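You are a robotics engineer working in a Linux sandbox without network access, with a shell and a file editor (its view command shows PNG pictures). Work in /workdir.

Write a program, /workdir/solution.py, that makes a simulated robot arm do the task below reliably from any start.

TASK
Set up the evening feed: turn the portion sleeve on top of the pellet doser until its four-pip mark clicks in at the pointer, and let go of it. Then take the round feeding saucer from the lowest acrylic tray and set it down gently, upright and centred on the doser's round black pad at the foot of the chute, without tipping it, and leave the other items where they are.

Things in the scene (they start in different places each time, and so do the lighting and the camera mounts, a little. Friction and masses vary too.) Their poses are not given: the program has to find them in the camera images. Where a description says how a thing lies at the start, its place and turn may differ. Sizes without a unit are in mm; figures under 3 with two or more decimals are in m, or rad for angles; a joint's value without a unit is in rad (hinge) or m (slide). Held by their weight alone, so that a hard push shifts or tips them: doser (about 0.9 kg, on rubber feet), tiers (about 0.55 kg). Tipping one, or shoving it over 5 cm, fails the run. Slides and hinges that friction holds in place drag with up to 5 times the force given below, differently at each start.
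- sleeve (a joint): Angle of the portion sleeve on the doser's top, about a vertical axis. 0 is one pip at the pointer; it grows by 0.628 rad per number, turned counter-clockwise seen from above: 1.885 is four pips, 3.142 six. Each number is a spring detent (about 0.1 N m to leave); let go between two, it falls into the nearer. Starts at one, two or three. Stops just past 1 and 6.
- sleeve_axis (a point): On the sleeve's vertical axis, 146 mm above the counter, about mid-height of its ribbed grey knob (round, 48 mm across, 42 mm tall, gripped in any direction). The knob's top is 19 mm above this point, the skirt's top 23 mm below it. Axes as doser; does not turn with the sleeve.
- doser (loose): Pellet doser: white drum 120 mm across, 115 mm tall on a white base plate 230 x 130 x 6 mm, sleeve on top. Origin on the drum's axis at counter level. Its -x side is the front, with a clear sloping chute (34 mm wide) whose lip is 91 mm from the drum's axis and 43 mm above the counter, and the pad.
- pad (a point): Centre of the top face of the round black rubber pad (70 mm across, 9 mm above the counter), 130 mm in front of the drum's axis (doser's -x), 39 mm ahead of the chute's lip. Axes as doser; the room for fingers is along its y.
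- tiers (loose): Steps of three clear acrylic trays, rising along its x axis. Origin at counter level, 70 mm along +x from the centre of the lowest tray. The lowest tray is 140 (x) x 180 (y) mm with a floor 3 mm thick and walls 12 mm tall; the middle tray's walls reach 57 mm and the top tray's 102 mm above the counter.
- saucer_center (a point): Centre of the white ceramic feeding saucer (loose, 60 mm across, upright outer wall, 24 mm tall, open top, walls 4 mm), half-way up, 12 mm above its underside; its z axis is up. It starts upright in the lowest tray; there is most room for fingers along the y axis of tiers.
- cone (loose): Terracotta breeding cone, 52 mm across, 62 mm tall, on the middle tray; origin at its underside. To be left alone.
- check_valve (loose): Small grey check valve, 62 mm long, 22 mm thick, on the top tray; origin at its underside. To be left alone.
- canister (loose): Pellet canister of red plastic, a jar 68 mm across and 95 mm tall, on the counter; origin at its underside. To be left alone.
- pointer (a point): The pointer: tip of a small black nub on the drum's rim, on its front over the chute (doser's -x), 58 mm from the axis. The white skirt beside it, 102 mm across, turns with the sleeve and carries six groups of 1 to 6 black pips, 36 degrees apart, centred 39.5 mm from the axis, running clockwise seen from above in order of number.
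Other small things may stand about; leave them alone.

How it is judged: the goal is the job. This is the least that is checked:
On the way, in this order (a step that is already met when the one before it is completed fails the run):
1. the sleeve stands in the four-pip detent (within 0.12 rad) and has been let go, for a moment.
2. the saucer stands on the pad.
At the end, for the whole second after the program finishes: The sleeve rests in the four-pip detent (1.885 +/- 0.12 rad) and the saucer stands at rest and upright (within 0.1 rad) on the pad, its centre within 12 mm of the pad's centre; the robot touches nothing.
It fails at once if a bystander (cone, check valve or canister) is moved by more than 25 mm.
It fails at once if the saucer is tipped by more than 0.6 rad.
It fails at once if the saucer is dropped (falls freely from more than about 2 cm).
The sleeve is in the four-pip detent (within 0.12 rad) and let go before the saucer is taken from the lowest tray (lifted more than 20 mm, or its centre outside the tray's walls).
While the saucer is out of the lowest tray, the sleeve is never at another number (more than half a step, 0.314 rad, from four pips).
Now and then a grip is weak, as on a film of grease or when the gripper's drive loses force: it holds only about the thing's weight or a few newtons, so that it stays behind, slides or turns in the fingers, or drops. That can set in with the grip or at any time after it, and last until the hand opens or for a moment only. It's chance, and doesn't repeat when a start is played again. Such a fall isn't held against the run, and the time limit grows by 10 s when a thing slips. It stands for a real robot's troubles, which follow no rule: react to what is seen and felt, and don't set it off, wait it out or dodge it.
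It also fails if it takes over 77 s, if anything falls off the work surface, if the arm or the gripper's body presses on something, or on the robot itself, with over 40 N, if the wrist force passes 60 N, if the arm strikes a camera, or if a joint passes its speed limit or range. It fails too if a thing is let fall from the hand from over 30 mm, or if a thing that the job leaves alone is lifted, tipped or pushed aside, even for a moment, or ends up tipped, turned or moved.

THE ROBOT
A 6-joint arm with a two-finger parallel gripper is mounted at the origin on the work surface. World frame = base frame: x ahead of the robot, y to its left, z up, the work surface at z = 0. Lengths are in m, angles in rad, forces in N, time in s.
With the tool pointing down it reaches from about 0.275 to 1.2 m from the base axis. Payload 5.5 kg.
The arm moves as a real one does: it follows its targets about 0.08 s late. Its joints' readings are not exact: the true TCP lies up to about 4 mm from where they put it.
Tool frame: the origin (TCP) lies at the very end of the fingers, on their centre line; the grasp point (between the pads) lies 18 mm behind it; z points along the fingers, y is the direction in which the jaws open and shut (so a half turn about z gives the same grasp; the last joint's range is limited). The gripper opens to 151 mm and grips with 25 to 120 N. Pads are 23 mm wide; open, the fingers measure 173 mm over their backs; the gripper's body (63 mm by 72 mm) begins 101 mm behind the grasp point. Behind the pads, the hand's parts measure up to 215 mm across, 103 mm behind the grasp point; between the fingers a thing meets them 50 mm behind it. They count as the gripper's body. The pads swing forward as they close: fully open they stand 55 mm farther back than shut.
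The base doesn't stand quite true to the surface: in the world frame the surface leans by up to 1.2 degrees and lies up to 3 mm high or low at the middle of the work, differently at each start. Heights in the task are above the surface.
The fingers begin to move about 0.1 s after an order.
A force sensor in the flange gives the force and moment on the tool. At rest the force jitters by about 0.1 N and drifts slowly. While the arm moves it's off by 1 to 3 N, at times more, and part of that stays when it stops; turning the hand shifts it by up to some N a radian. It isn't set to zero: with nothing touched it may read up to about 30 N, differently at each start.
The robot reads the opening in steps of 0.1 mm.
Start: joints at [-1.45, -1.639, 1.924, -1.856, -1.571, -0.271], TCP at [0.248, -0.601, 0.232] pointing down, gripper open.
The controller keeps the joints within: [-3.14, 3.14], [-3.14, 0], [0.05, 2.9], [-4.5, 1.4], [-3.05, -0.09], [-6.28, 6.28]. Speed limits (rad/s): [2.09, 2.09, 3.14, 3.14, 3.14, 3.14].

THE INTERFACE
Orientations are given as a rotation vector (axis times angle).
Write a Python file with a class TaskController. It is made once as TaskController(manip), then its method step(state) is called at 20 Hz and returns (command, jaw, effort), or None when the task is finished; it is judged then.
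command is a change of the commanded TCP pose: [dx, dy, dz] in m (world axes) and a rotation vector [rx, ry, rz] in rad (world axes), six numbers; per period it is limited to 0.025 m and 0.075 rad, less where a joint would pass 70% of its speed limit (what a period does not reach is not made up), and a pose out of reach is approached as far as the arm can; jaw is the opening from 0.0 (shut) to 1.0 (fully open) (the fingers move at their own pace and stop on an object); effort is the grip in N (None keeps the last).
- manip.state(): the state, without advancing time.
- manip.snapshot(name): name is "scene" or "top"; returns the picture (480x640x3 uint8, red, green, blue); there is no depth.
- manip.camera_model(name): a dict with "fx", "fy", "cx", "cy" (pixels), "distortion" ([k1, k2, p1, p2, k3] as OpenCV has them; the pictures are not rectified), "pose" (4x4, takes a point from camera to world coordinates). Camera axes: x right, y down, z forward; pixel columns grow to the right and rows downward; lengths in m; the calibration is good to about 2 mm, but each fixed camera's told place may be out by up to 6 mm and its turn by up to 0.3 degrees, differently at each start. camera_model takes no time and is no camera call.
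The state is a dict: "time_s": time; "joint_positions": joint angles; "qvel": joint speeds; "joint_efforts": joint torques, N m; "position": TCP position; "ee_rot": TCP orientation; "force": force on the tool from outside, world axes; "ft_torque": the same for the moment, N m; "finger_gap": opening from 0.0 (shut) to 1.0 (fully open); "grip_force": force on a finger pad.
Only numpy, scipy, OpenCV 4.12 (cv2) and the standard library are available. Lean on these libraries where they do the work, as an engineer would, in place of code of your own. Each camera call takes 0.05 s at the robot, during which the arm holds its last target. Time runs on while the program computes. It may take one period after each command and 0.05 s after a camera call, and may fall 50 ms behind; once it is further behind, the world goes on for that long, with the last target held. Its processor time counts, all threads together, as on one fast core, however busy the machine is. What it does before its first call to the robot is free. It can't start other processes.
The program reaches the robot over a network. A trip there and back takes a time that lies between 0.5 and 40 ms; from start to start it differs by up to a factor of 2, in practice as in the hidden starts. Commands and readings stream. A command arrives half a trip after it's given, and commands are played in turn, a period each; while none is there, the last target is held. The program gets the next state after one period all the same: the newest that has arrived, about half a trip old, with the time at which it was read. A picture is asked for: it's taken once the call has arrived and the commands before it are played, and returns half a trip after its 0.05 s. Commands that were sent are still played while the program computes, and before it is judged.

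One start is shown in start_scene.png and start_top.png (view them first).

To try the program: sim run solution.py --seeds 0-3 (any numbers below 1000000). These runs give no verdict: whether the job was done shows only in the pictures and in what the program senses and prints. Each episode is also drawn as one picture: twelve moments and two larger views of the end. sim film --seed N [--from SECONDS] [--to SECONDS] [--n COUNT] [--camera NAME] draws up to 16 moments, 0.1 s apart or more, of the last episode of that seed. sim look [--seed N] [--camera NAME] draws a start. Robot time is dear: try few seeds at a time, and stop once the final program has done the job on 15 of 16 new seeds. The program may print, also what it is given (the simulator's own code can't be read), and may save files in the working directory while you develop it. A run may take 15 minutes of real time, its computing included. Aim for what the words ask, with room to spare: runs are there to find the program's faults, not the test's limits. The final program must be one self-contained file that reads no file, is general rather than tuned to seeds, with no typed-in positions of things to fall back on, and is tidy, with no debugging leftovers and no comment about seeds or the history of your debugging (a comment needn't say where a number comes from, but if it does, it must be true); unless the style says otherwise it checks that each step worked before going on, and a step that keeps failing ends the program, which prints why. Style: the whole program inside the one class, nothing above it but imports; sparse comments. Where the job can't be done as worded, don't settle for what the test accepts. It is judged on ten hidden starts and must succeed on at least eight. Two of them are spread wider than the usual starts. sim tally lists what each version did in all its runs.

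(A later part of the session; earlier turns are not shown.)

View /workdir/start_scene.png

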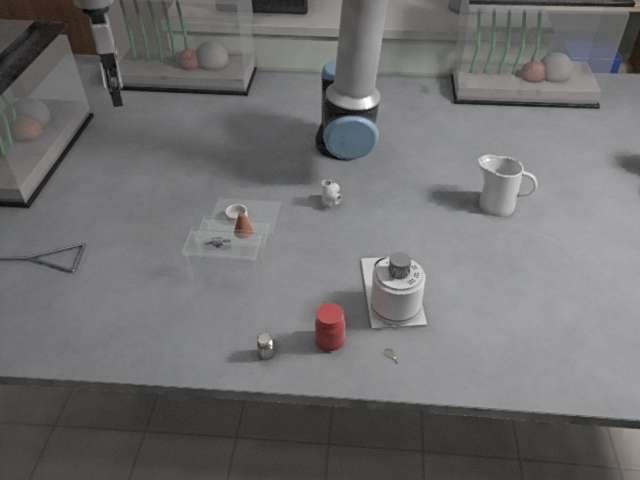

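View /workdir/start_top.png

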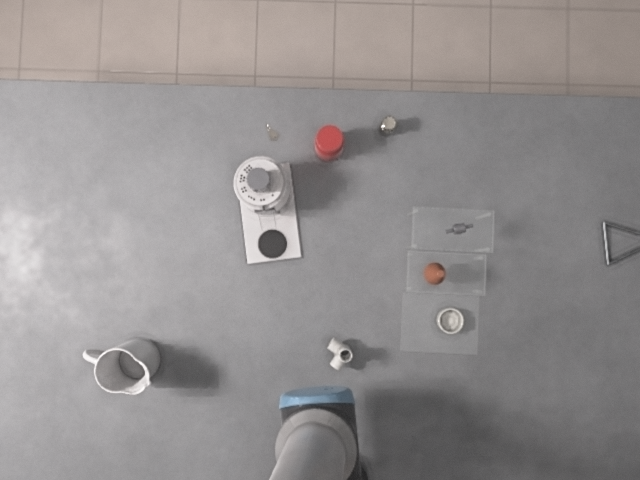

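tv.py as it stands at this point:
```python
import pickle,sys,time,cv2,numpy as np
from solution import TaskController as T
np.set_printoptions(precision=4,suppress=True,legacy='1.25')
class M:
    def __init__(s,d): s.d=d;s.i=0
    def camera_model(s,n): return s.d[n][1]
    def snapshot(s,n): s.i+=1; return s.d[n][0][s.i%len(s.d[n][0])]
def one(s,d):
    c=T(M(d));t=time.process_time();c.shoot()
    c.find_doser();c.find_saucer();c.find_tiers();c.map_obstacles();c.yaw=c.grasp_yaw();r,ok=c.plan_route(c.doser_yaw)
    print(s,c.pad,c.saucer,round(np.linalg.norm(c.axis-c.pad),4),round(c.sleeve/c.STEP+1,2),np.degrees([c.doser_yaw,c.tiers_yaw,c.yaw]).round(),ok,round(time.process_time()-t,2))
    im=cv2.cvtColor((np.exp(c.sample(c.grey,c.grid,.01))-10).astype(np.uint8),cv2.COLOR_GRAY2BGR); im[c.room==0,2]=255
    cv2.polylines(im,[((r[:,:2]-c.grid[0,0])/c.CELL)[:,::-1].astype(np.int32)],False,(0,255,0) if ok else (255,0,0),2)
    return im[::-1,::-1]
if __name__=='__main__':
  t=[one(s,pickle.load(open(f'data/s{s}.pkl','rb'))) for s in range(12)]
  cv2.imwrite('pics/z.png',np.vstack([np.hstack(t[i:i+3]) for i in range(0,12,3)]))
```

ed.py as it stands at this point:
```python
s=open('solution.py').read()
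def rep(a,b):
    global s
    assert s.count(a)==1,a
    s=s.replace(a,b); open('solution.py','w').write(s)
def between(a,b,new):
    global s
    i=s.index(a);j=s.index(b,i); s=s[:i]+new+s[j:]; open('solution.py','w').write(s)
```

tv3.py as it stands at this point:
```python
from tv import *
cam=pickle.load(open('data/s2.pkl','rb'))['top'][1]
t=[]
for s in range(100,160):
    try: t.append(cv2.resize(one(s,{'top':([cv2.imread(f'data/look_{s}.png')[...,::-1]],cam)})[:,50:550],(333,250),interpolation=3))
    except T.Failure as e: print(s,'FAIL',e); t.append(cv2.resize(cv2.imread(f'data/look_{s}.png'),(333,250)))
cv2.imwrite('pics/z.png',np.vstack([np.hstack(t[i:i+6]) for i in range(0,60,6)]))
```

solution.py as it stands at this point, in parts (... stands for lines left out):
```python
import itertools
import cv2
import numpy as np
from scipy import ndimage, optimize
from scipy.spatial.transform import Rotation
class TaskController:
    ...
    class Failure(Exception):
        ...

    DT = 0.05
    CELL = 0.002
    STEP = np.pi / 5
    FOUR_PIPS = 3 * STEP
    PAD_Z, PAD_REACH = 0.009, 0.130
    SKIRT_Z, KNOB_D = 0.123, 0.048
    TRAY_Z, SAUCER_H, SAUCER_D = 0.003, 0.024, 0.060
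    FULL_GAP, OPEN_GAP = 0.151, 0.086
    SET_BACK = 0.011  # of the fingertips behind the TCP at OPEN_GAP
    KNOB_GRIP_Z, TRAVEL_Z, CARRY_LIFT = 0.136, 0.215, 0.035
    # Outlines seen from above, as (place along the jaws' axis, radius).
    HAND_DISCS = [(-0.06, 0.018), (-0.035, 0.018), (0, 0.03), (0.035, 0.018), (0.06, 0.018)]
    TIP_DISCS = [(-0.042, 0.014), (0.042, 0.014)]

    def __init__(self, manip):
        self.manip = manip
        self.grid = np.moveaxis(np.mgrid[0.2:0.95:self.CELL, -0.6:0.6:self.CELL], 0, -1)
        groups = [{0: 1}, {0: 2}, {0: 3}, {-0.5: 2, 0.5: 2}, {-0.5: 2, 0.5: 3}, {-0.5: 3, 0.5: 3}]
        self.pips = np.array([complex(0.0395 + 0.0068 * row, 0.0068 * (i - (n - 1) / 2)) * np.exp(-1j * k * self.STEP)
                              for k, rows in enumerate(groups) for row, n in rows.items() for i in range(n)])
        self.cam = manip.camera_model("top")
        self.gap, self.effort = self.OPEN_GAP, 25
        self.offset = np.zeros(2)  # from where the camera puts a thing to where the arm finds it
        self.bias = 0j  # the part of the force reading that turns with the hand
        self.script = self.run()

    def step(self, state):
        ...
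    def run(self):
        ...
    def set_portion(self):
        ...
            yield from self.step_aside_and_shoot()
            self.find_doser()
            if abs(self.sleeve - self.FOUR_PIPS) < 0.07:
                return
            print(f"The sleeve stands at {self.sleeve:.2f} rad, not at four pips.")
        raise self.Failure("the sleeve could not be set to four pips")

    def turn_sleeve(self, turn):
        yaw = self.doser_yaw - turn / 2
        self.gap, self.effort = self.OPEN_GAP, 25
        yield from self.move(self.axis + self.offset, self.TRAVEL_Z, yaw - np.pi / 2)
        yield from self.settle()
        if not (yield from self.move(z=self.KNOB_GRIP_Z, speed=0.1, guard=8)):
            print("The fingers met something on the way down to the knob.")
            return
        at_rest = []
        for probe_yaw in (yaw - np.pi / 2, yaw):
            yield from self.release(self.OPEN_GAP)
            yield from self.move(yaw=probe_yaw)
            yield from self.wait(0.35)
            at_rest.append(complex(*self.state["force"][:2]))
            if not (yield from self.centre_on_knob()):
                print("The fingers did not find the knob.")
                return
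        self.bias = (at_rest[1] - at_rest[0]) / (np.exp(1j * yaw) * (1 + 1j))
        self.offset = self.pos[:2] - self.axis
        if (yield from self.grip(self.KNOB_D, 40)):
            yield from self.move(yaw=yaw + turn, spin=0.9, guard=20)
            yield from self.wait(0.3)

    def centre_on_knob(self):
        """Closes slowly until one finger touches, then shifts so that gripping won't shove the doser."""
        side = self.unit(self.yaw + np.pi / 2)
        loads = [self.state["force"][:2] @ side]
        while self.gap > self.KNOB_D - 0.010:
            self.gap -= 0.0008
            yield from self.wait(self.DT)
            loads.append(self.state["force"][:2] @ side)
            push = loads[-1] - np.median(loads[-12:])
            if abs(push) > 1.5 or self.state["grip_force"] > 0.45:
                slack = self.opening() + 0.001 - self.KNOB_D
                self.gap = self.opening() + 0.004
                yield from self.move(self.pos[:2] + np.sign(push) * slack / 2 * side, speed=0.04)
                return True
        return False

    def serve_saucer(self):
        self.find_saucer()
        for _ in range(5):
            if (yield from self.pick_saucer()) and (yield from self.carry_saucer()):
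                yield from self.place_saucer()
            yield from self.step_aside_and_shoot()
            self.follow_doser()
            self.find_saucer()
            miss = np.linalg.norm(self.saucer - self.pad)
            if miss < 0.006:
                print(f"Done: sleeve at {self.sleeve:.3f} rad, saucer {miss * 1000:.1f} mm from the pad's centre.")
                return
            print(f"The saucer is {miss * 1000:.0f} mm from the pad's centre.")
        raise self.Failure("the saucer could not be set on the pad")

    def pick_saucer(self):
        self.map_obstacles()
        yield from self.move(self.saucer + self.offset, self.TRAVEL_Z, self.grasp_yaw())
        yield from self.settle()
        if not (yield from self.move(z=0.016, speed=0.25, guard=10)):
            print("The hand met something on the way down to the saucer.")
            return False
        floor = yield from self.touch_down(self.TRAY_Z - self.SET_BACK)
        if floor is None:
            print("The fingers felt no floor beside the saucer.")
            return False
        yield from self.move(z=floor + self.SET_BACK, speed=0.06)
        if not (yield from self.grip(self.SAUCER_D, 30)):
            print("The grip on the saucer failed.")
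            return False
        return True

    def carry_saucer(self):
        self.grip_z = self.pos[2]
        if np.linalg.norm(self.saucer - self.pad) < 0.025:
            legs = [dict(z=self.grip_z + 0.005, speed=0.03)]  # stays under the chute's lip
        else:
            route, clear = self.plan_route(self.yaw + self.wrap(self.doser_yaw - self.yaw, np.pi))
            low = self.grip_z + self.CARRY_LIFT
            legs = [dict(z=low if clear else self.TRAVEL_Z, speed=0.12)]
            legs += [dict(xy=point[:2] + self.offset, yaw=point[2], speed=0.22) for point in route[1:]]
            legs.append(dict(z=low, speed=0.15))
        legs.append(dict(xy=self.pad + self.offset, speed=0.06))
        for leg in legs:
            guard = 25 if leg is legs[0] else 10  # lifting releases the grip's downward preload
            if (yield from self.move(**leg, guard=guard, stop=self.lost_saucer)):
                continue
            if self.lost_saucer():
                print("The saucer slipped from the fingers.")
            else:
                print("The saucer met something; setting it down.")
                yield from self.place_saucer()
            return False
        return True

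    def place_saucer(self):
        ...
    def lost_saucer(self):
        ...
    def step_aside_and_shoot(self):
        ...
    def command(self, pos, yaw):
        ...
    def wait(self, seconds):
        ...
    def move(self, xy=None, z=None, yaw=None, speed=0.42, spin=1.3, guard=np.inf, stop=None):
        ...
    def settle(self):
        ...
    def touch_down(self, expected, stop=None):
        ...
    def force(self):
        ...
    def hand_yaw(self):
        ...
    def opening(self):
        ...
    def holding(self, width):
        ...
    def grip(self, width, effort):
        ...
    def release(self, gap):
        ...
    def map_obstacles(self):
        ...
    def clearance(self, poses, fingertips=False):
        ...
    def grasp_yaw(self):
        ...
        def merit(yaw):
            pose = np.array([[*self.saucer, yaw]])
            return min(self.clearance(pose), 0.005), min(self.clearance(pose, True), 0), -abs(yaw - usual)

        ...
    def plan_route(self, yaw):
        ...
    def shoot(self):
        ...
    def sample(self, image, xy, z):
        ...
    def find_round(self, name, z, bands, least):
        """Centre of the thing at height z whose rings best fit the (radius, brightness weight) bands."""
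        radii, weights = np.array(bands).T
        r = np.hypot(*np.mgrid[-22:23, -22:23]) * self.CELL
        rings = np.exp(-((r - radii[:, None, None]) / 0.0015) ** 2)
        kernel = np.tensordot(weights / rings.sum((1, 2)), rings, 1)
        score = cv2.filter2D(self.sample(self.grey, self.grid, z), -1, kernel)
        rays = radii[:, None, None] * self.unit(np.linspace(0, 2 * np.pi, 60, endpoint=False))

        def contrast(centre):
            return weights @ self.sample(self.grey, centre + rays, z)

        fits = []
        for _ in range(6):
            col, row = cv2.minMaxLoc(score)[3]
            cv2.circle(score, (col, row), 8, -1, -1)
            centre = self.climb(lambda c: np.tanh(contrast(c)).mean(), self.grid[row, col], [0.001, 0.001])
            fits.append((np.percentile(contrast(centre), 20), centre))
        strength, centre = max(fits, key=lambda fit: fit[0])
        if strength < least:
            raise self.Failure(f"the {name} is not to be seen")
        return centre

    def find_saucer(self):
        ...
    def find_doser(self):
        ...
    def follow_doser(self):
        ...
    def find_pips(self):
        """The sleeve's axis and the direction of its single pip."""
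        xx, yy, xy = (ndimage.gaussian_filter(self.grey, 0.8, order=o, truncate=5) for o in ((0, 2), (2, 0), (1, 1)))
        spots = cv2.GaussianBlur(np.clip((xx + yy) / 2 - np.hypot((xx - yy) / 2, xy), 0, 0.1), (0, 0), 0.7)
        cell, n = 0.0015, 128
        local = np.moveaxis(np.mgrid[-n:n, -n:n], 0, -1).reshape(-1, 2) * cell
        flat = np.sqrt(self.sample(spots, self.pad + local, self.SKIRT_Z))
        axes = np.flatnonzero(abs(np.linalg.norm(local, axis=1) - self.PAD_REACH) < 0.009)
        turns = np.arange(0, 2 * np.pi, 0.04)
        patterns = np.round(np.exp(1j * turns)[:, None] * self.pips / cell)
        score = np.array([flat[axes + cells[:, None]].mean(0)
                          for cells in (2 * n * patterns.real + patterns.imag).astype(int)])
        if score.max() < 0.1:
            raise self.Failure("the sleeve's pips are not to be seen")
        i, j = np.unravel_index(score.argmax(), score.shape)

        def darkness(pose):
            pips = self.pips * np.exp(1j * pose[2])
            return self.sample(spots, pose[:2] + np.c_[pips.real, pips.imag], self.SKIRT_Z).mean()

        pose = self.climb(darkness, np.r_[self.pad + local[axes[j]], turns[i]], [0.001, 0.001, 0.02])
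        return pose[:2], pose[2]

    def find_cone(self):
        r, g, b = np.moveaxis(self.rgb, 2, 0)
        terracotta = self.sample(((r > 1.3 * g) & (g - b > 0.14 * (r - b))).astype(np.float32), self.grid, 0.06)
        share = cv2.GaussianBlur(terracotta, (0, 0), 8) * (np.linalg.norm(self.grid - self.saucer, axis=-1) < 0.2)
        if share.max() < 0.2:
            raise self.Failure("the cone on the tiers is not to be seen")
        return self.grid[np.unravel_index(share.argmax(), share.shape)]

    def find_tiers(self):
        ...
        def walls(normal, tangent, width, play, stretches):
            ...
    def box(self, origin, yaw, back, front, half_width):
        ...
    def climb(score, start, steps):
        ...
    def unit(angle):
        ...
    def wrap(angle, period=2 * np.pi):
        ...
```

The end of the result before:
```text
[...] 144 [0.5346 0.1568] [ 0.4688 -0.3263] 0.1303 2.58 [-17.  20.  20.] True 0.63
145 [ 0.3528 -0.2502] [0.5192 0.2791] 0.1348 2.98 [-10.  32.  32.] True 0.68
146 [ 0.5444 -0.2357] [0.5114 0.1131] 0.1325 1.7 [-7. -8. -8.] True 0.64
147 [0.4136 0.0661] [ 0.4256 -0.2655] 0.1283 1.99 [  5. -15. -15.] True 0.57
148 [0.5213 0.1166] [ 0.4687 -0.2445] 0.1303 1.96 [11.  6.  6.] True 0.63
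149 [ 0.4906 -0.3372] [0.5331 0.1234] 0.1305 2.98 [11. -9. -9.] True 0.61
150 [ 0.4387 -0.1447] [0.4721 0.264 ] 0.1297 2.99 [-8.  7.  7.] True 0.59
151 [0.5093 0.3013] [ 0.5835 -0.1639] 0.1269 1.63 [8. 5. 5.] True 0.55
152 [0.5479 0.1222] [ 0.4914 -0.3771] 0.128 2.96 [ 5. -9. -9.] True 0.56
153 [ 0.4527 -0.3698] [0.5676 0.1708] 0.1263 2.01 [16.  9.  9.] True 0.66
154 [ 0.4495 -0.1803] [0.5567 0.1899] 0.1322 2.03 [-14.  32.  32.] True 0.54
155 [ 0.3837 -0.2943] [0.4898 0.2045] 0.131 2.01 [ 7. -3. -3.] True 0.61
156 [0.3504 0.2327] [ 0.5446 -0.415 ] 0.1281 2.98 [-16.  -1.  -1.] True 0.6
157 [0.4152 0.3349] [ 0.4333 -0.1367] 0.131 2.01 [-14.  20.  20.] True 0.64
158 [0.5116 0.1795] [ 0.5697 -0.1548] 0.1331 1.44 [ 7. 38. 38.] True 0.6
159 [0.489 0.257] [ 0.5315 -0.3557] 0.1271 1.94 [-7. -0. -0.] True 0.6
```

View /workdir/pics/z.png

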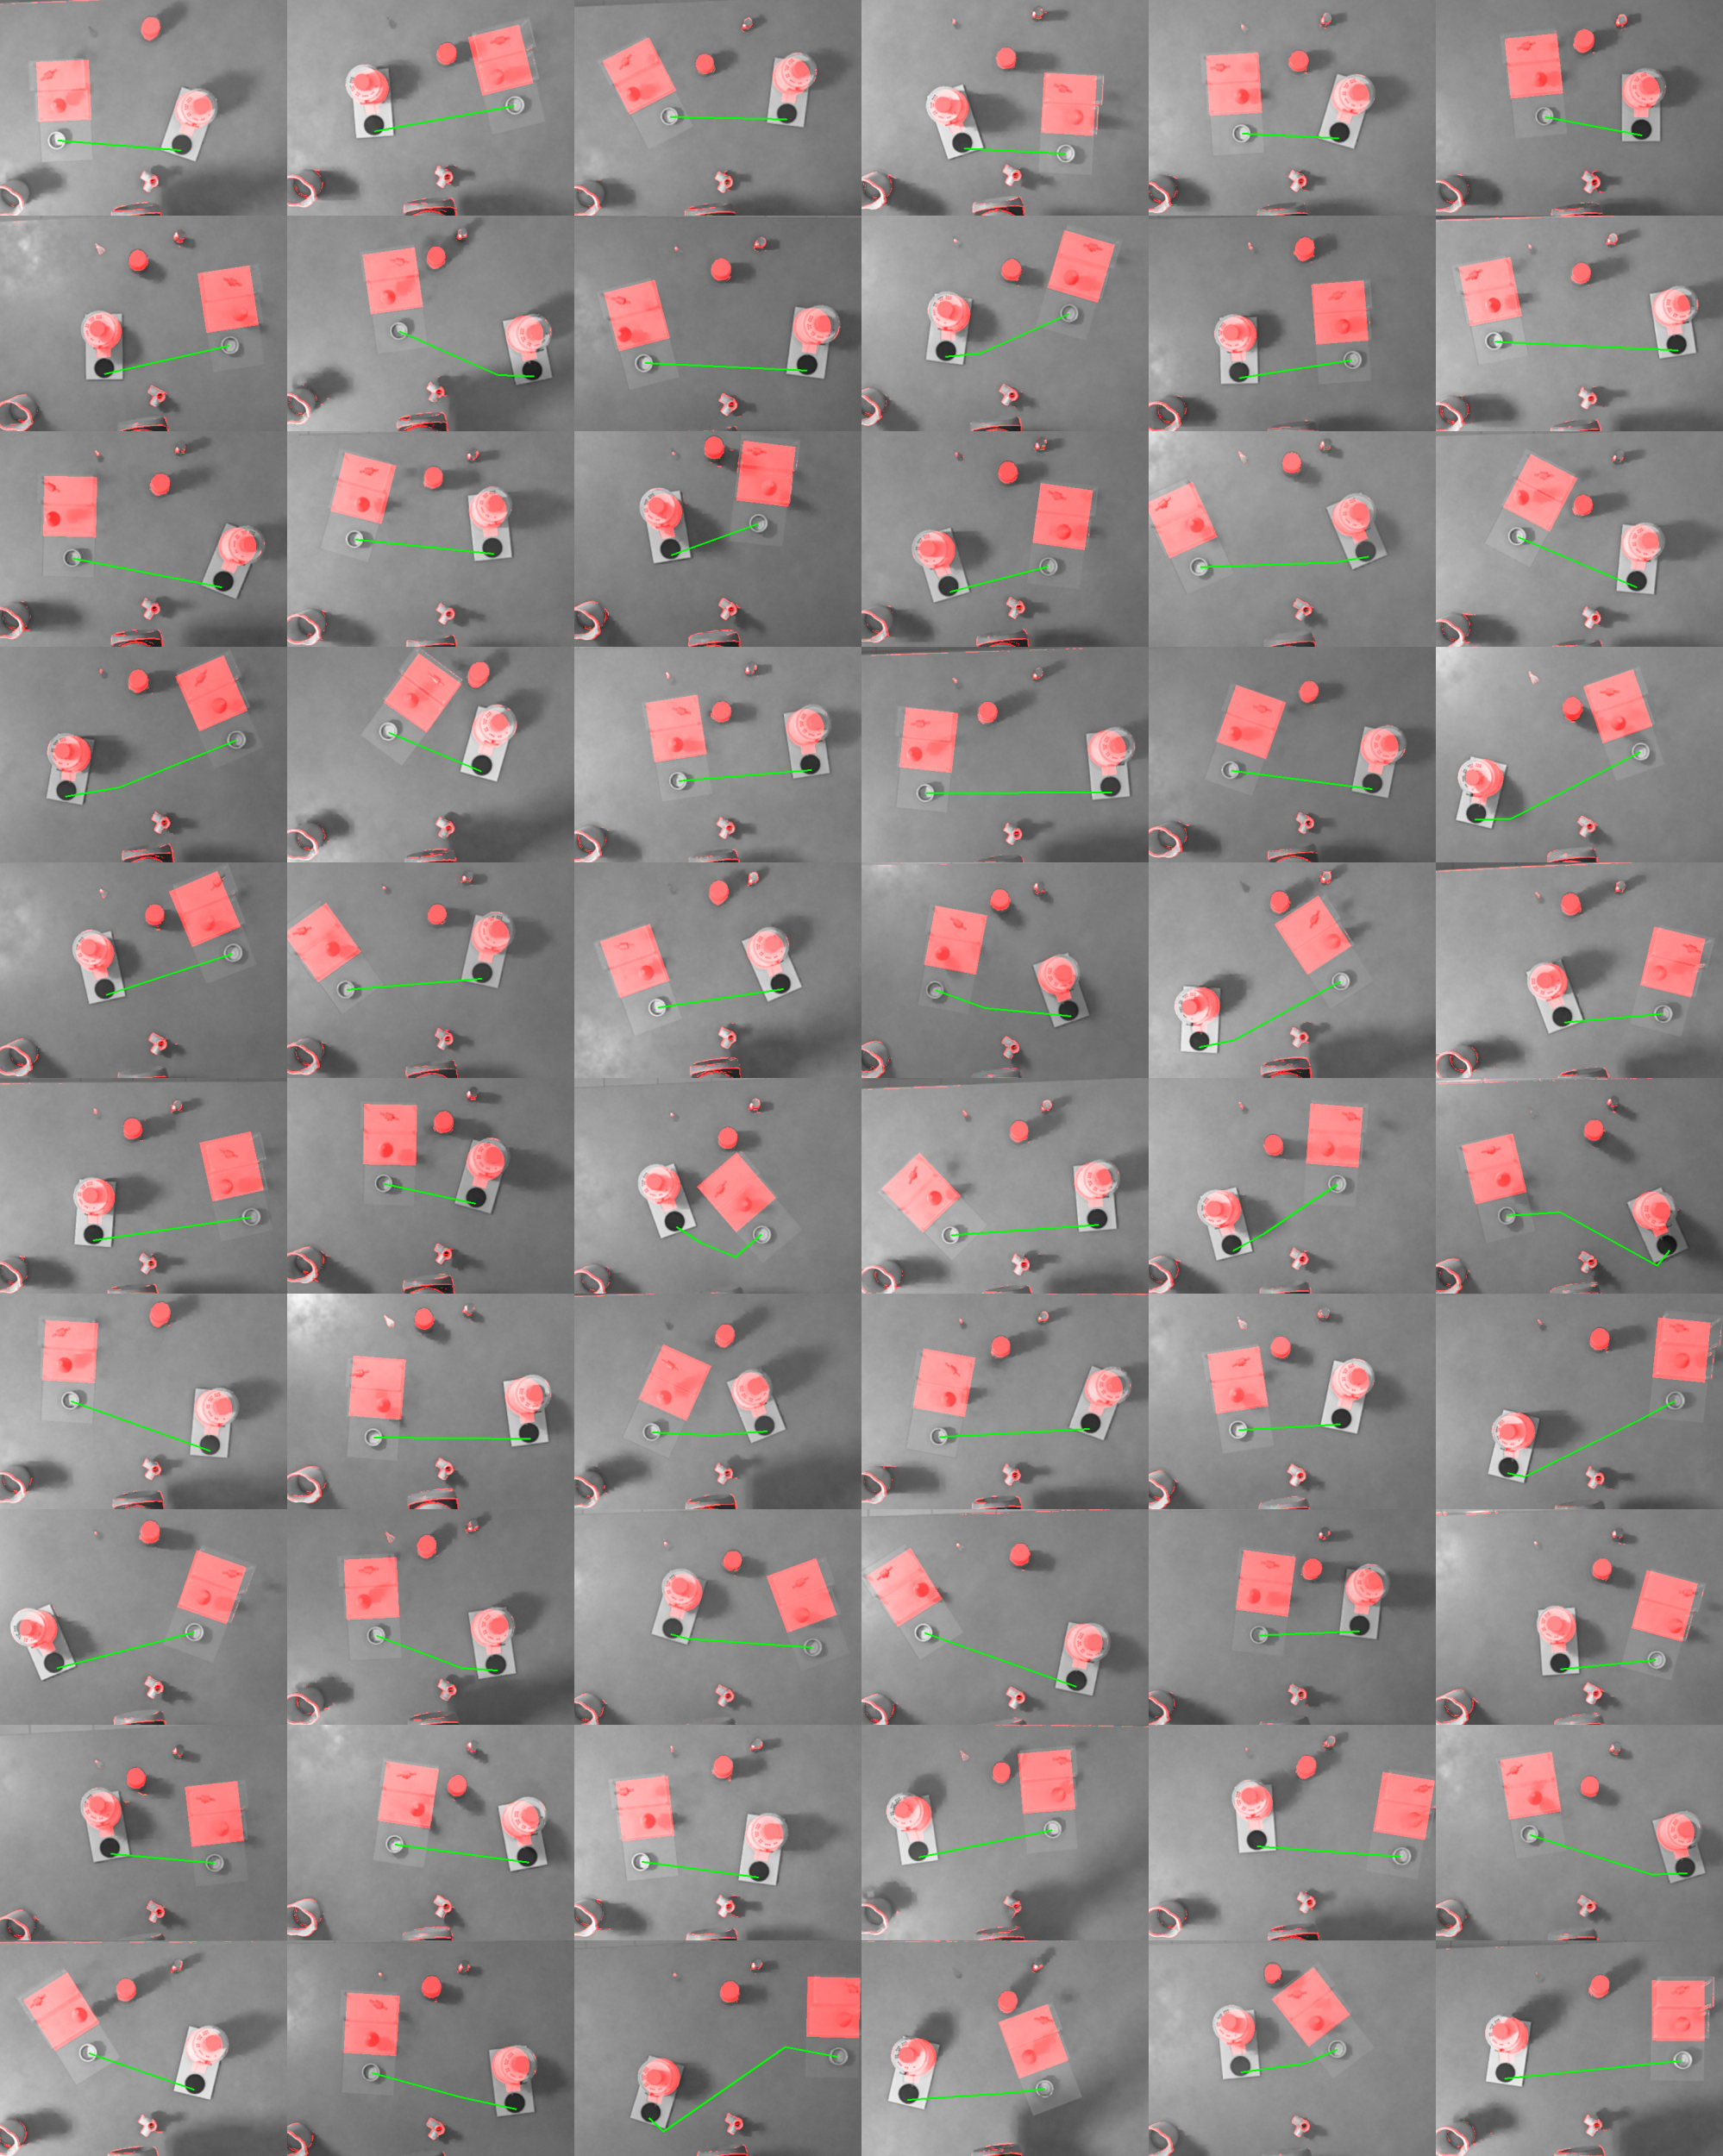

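```bash
cd /workdir; python3 - <<'E'
import pickle,cv2,numpy as np
from tv import M
s=open('solution.py').read()
s=s.replace("        if strength < least:","        S.setdefault(name,[]).append(strength);S.setdefault(name+' rival',[]).append(max([f[0] for f in fits if np.linalg.norm(f[1]-centre)>.01]))\n        if strength < least:")
s=s.replace("        if score.max() < 0.1:","        S.setdefault('pips',[]).append(score.max());m=score.max(1);S.setdefault('pips ratio',[]).append(m[abs(self.wrap(turns-turns[m.argmax()]))>.1].max()/m.max())\n        if score.max() < 0.1:")
s=s.replace("        if share.max() <","        S.setdefault('cone',[]).append(share.max())\n        if share.max() <")
S={};exec(s)
cam=pickle.load(open('data/s2.pkl','rb'))['top'][1];o=[]
for k in range(100,160):
    c=TaskController(M({'top':([cv2.imread(f'data/look_{k}.png')[...,::-1]],cam)}));c.shoot();c.find_doser();c.find_saucer();c.find_tiers()
    R=np.array([c.unit(c.tiers_yaw),c.unit(c.tiers_yaw+np.pi/2)])
    o.append(np.r_[R@(c.saucer-c.tray),R@(c.find_cone()-c.tray)])
for k,v in S.items(): print(k,np.sort(v)[[0,1,2,-3,-2,-1]].round(3))
print(np.sort(o,0)[[0,1,-2,-1]],o[27])
E
cat > inj.txt <<'E'

_B2=TaskController
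class TaskController(_B2):
    n=None; first=None; shifted=False; k=0
    def step(s,st):
        r=super().step(st)
        if r is None: return r
        name=s.log[-1][4]; case={67079:'wall',57697:'mid',1724:'plate',72243:'knob'}[s.key]
        p=st['position'][:2]-s.offset
        if name.startswith('carry_saucer') and s.n is None:
            a,b=np.linalg.norm(p-s.saucer),np.linalg.norm(p-s.pad)
            if (case=='wall' and a>.045) or (case=='mid' and a>.17) or (case=='plate' and b<.085): s.n=4; print('inject',case,st['time_s'])
        if s.n: s.n-=1; return r[0],.064/.151,r[2]
        if case=='knob':
            if len(s.shots)==1 and name=='turn_sleeve/move' and s.gap<.04:
                s.k+=1
                if s.k>6: return r[0],.052/.151,r[2]
            if name.startswith('pick_saucer/grip') and not s.shifted: s.shifted=True; s.true=s.pad; s.pad=s.pad+[-.004,.008]
            if name.startswith('place_saucer') and s.true is not None: s.pad=s.true; s.true=None
        return r
E
cat solution.py wrap.txt inj.txt > dev_faults.py; sim run dev_faults.py --seeds 2,4,5,9
```

```text
pad [0.43  0.633 0.645 0.969 1.001 1.035]
pad rival [0.015 0.02  0.02  0.121 0.126 0.156]
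pips [0.155 0.156 0.164 0.186 0.188 0.19 ]
pips ratio [0.617 0.628 0.635 0.753 0.766 0.771]
saucer's rim [0.233 0.239 0.242 0.337 0.338 0.347]
saucer's rim rival [-0.008 -0.005 -0.005  0.093  0.094  0.099]
cone [0.364 0.364 0.458 0.71  0.722 0.722]
[[-0.014  -0.03    0.1078 -0.052 ]
 [-0.014  -0.028   0.1106 -0.0509]
 [ 0.01    0.032   0.1296  0.0485]
 [ 0.016   0.036   0.1302  0.0491]] [-0.008   0.036   0.1186  0.0271]
seed 2: ran (53.77 s, 0.53 s of it while the program computed)
  peaks (forces smoothed over 0.04 s; joint_speed as a share of its limit): {'wrist_N': 13.63, 'joint_speed': 0.5}
  printed:
    key 67079
    t 0.0 pad [ 0.4876 -0.1127] axis [ 0.61  -0.156] yaw -0.340 sleeve 1.276 off [0. 0.]
    t 15.1 pad [ 0.488 -0.113] axis [ 0.6103 -0.156 ] yaw -0.339 sleeve 1.909 off [-7.8 -2.5]
    inject wall 25.4333
    The saucer slipped from the fingers.
    The saucer is 224 mm from the pad's centre.
    HIGH route
    Done: sleeve at 1.909 rad, saucer 1.1 mm from the pad's centre.
    miss [-1.1 -0.3] axis [ 0.6103 -0.156 ]
seed 4: ran (48.35 s, 0.55 s of it while the program computed)
  peaks (forces smoothed over 0.04 s; joint_speed as a share of its limit): {'wrist_N': 15.02, 'joint_speed': 0.59}
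  printed:
    key 57697
    t 0.0 pad [ 0.4818 -0.2489] axis [ 0.6057 -0.2919] yaw -0.334 sleeve 0.625 off [0. 0.]
    t 15.6 pad [ 0.4818 -0.2488] axis [ 0.6062 -0.2921] yaw -0.335 sleeve 1.875 off [ 5.  -0.3]
    inject mid 26.075
    The saucer slipped from the fingers.
    The saucer is 226 mm from the pad's centre.
    Done: sleeve at 1.875 rad, saucer 2.3 mm from the pad's centre.
    miss [-0.2  2.3] axis [ 0.6062 -0.292 ]
seed 5: ran (49.18 s, 0.47 s of it while the program computed)
  peaks (forces smoothed over 0.04 s; joint_speed as a share of its limit): {'wrist_N': 16.94, 'joint_speed': 0.47}
  printed:
    key 1724
    t 0.0 pad [0.4173 0.2248] axis [0.5456 0.2006] yaw -0.187 sleeve 1.277 off [0. 0.]
    t 16.2 pad [0.4173 0.2248] axis [0.5454 0.2005] yaw -0.187 sleeve 1.895 off [-0.7 -3.7]
    inject plate 28.2917
    The saucer slipped from the fingers.
    The saucer is 62 mm from the pad's centre.
    Done: sleeve at 1.895 rad, saucer 0.9 mm from the pad's centre.
    miss [-0.2 -0.9] axis [0.5453 0.2001]
seed 9: ran (67.23 s, 0.62 s of it while the program computed)
  peaks (forces smoothed over 0.04 s; joint_speed as a share of its limit): {'wrist_N': 13.05, 'joint_speed': 0.5}
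  printed:
    key 72243
    t 0.0 pad [0.4731 0.298 ] axis [0.6012 0.327 ] yaw 0.223 sleeve 1.251 off [0. 0.]
    t 15.9 pad [0.474  0.2979] axis [0.6021 0.3274] yaw 0.227 sleeve 1.262 off [-7.5 -3.2]
    The sleeve stands at 1.26 rad, not at four pips.
    t 31.9 pad [0.4741 0.2977] axis [0.6019 0.3272] yaw 0.227 sleeve 1.883 off [-7.2 -3.6]
    The saucer is 10 mm from the pad's centre.
    Done: sleeve at 1.883 rad, saucer 0.3 mm from the pad's centre.
    miss [-0.1  0.3] axis [0.602  0.3272]
seed 2 drawn, picture: /workdir/pics/film_27_2.png
seed 4 drawn, picture: /workdir/pics/film_27_4.png
seed 5 drawn, picture: /workdir/pics/film_27_5.png
seed 9 drawn, picture: /workdir/pics/film_27_9.png
4 run
```

```bash
cd /workdir; sim tally | tail -4; python3 - <<'E'
import pickle,cv2,numpy as np
t=[]
for k in (67079,57697,1724,72243):
    r=pickle.load(open(f'data/r_{k}.pkl','rb'))
    t.append(np.hstack([cv2.resize(i[190:370,140:500,::-1],None,fx=2.5,fy=2.5,interpolation=2) for i in r['shots'][-2:]]))
cv2.imwrite('pics/z.png',np.vstack(t))
E
```

View /workdir/pics/z.png

```text
version 4, dev.py: 4 runs, on seeds 1,3,7-8; peak wrist force 16 N, highest fall 0 mm, largest shift of a thing to be left alone 1 mm
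version 5, dev.py: 6 runs, on seeds 7-8,11-14; peak wrist force 18 N, highest fall 0 mm, largest shift of a thing to be left alone 0 mm
version 6, dev_faults.py: 4 runs, on seeds 2,4-5,9; peak wrist force 17 N, highest fall 25 mm, largest shift of a thing to be left alone 8 mm
The program as it stands hasn't run.
```

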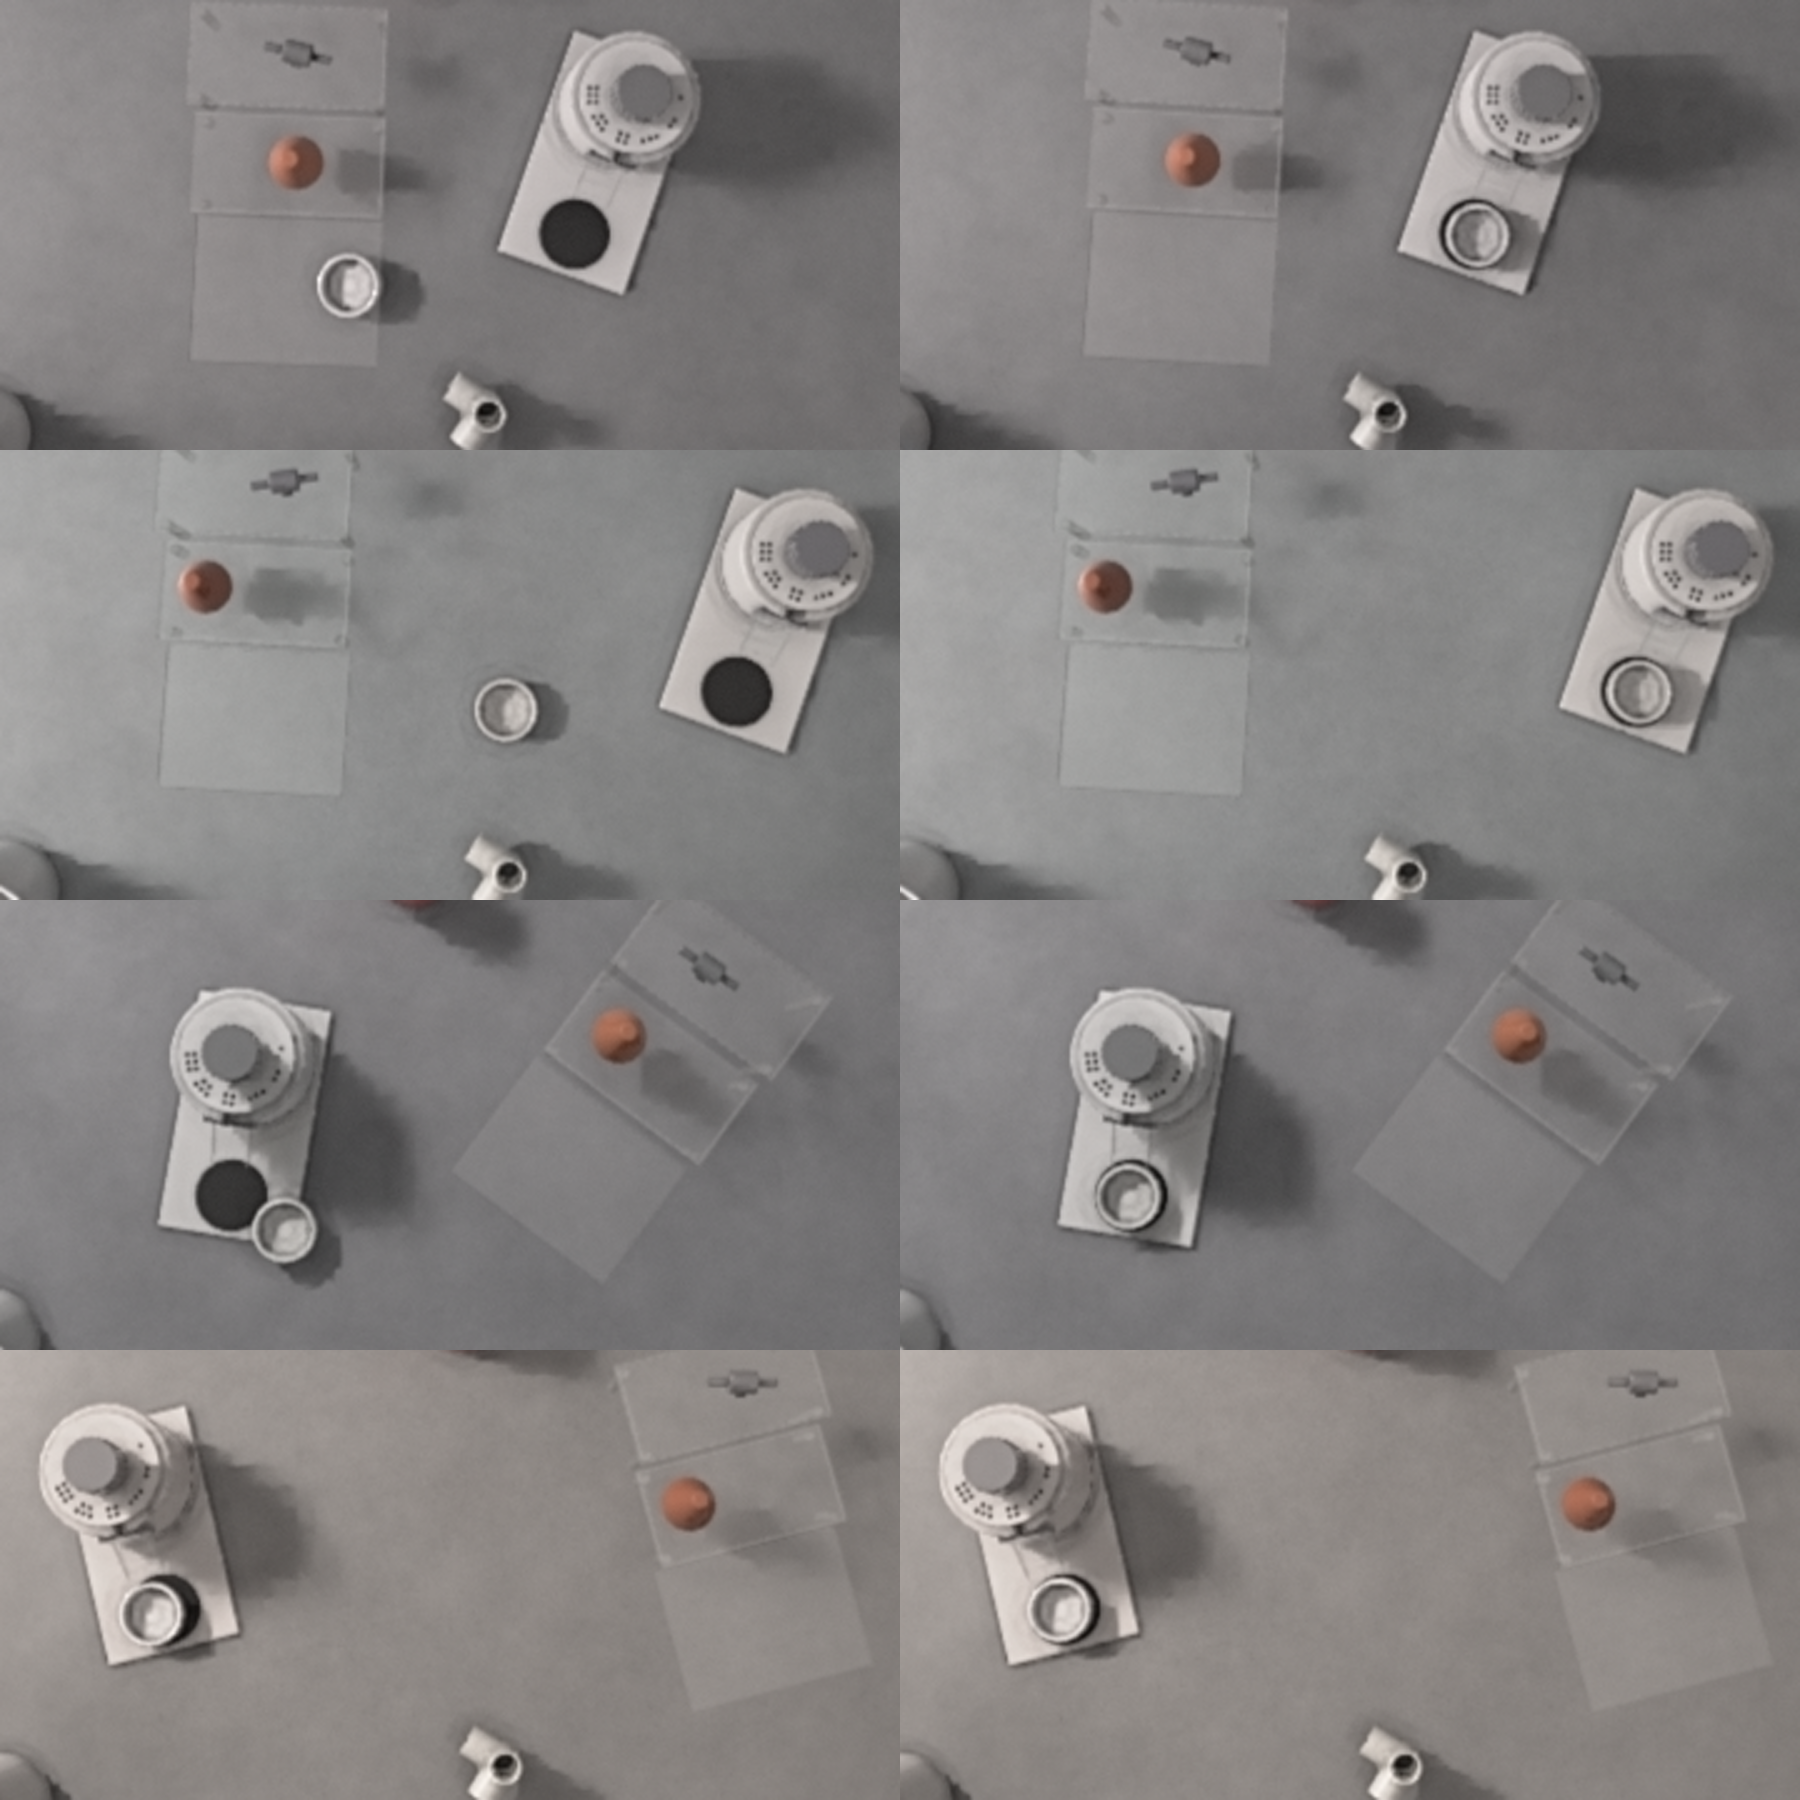

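```bash
cd /workdir; python3 - <<'E'
from ed import *
between("    def turn_sleeve","    def centre_on_knob",'''    def turn_sleeve(self, turn):
        yaw = self.doser_yaw - turn / 2
        yield from self.move(self.axis + self.offset, self.TRAVEL_Z, yaw if self.calibrated else yaw - np.pi / 2)
        yield from self.settle()
        if not (yield from self.move(z=self.KNOB_GRIP_Z, speed=0.1, guard=8)):
            print("The fingers met something on the way down to the knob.")
        elif not (self.calibrated or (yield from self.calibrate_on_knob())):
            print("The fingers did not find the knob.")
        elif not (yield from self.grip(self.KNOB_D, 40)):
            print("The grip on the knob failed.")
        else:
            yield from self.move(yaw=yaw + turn, spin=0.9, guard=20)
            yield from self.wait(0.3)

    def calibrate_on_knob(self):
        """Feels for the knob along two axes, which gives the camera's offset and the force bias."""
        at_rest = []
        for yaw in (self.yaw, self.yaw + np.pi / 2):
            yield from self.release(self.OPEN_GAP)
            yield from self.move(yaw=yaw)
            yield from self.wait(0.35)
            at_rest.append(complex(*self.state["force"][:2]))
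            if not (yield from self.centre_on_knob()):
                return False
        self.bias = (at_rest[1] - at_rest[0]) / (np.exp(1j * self.yaw) * (1 + 1j))
        self.offset = self.pos[:2] - self.axis
        self.calibrated = True
        return True

''')
rep('''        self.script = self.run()''','''        self.calibrated = False
        self.tray_floor = None
        self.script = self.run()''')
rep('''        yield from self.move(z=floor + self.SET_BACK''','''        if self.tray_floor is None:
            self.tray_floor = floor
        elif self.clearance(np.array([[*self.saucer, self.yaw]]), fingertips=True) < 0:
            floor = max(floor, self.tray_floor + self.TRAY_WALL_Z - self.TRAY_Z)  # or the wall would be pinched
        yield from self.move(z=floor + self.SET_BACK''')
rep("    TRAY_Z, SAUCER_H, SAUCER_D = 0.003, 0.024, 0.060\n","    TRAY_Z, TRAY_WALL_Z = 0.003, 0.012\n    SAUCER_H, SAUCER_D = 0.024, 0.060\n")
rep("self.clearance(pose, True)","self.clearance(pose, fingertips=True)")
# the saucer's underside stays at the floor height even when it is gripped higher up
rep('''        if self.tray_floor is None:''','''        self.rest_z = floor + self.SET_BACK
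        if self.tray_floor is None:''') if False else None
E
python3 - <<'E'
from tv import *
r=pickle.load(open('data/r_67079.pkl','rb'))
m=M({'top':([r['shots'][1]],r['cam'])});c=T(m);c.shoot();c.find_doser();c.find_saucer();c.find_tiers()
m.d={'top':([r['shots'][2]],r['cam'])};c.shoot();c.find_saucer();c.map_obstacles();c.yaw=c.grasp_yaw()
print(np.degrees(c.yaw),c.clearance(np.array([[*c.saucer,c.yaw]])),c.clearance(np.array([[*c.saucer,c.yaw]]),True),c.plan_route(c.doser_yaw))
im=cv2.cvtColor((np.exp(c.sample(c.grey,c.grid,.01))-10).astype(np.uint8),cv2.COLOR_GRAY2BGR); im[c.room==0,2]=255;im[c.floor_room==0,1]=255
r=pickle.load(open('data/r_4985.pkl','rb'))
cv2.imwrite('pics/z.png',cv2.resize(np.vstack([im[::-1,::-1][150:,100:500],one(8,{'top':([r['shots'][1]],r['cam'])})[150:,100:500]]),None,fx=2.5,fy=2.5,interpolation=0))
E
```

View /workdir/pics/z.png

```text
-21.3066449096767 0.012213383957743646 -0.005967539303004742 (array([[ 0.4358,  0.1051, -0.3719],
       [ 0.4358,  0.1051, -0.3719],
       [ 0.4692, -0.1063, -0.3385],
       [ 0.4692, -0.1063, -0.3385]]), False)
8 [ 0.3432 -0.2553] [0.4829 0.1377] 0.1306 4.0 [ 13. -19. -19.] False 0.78
```

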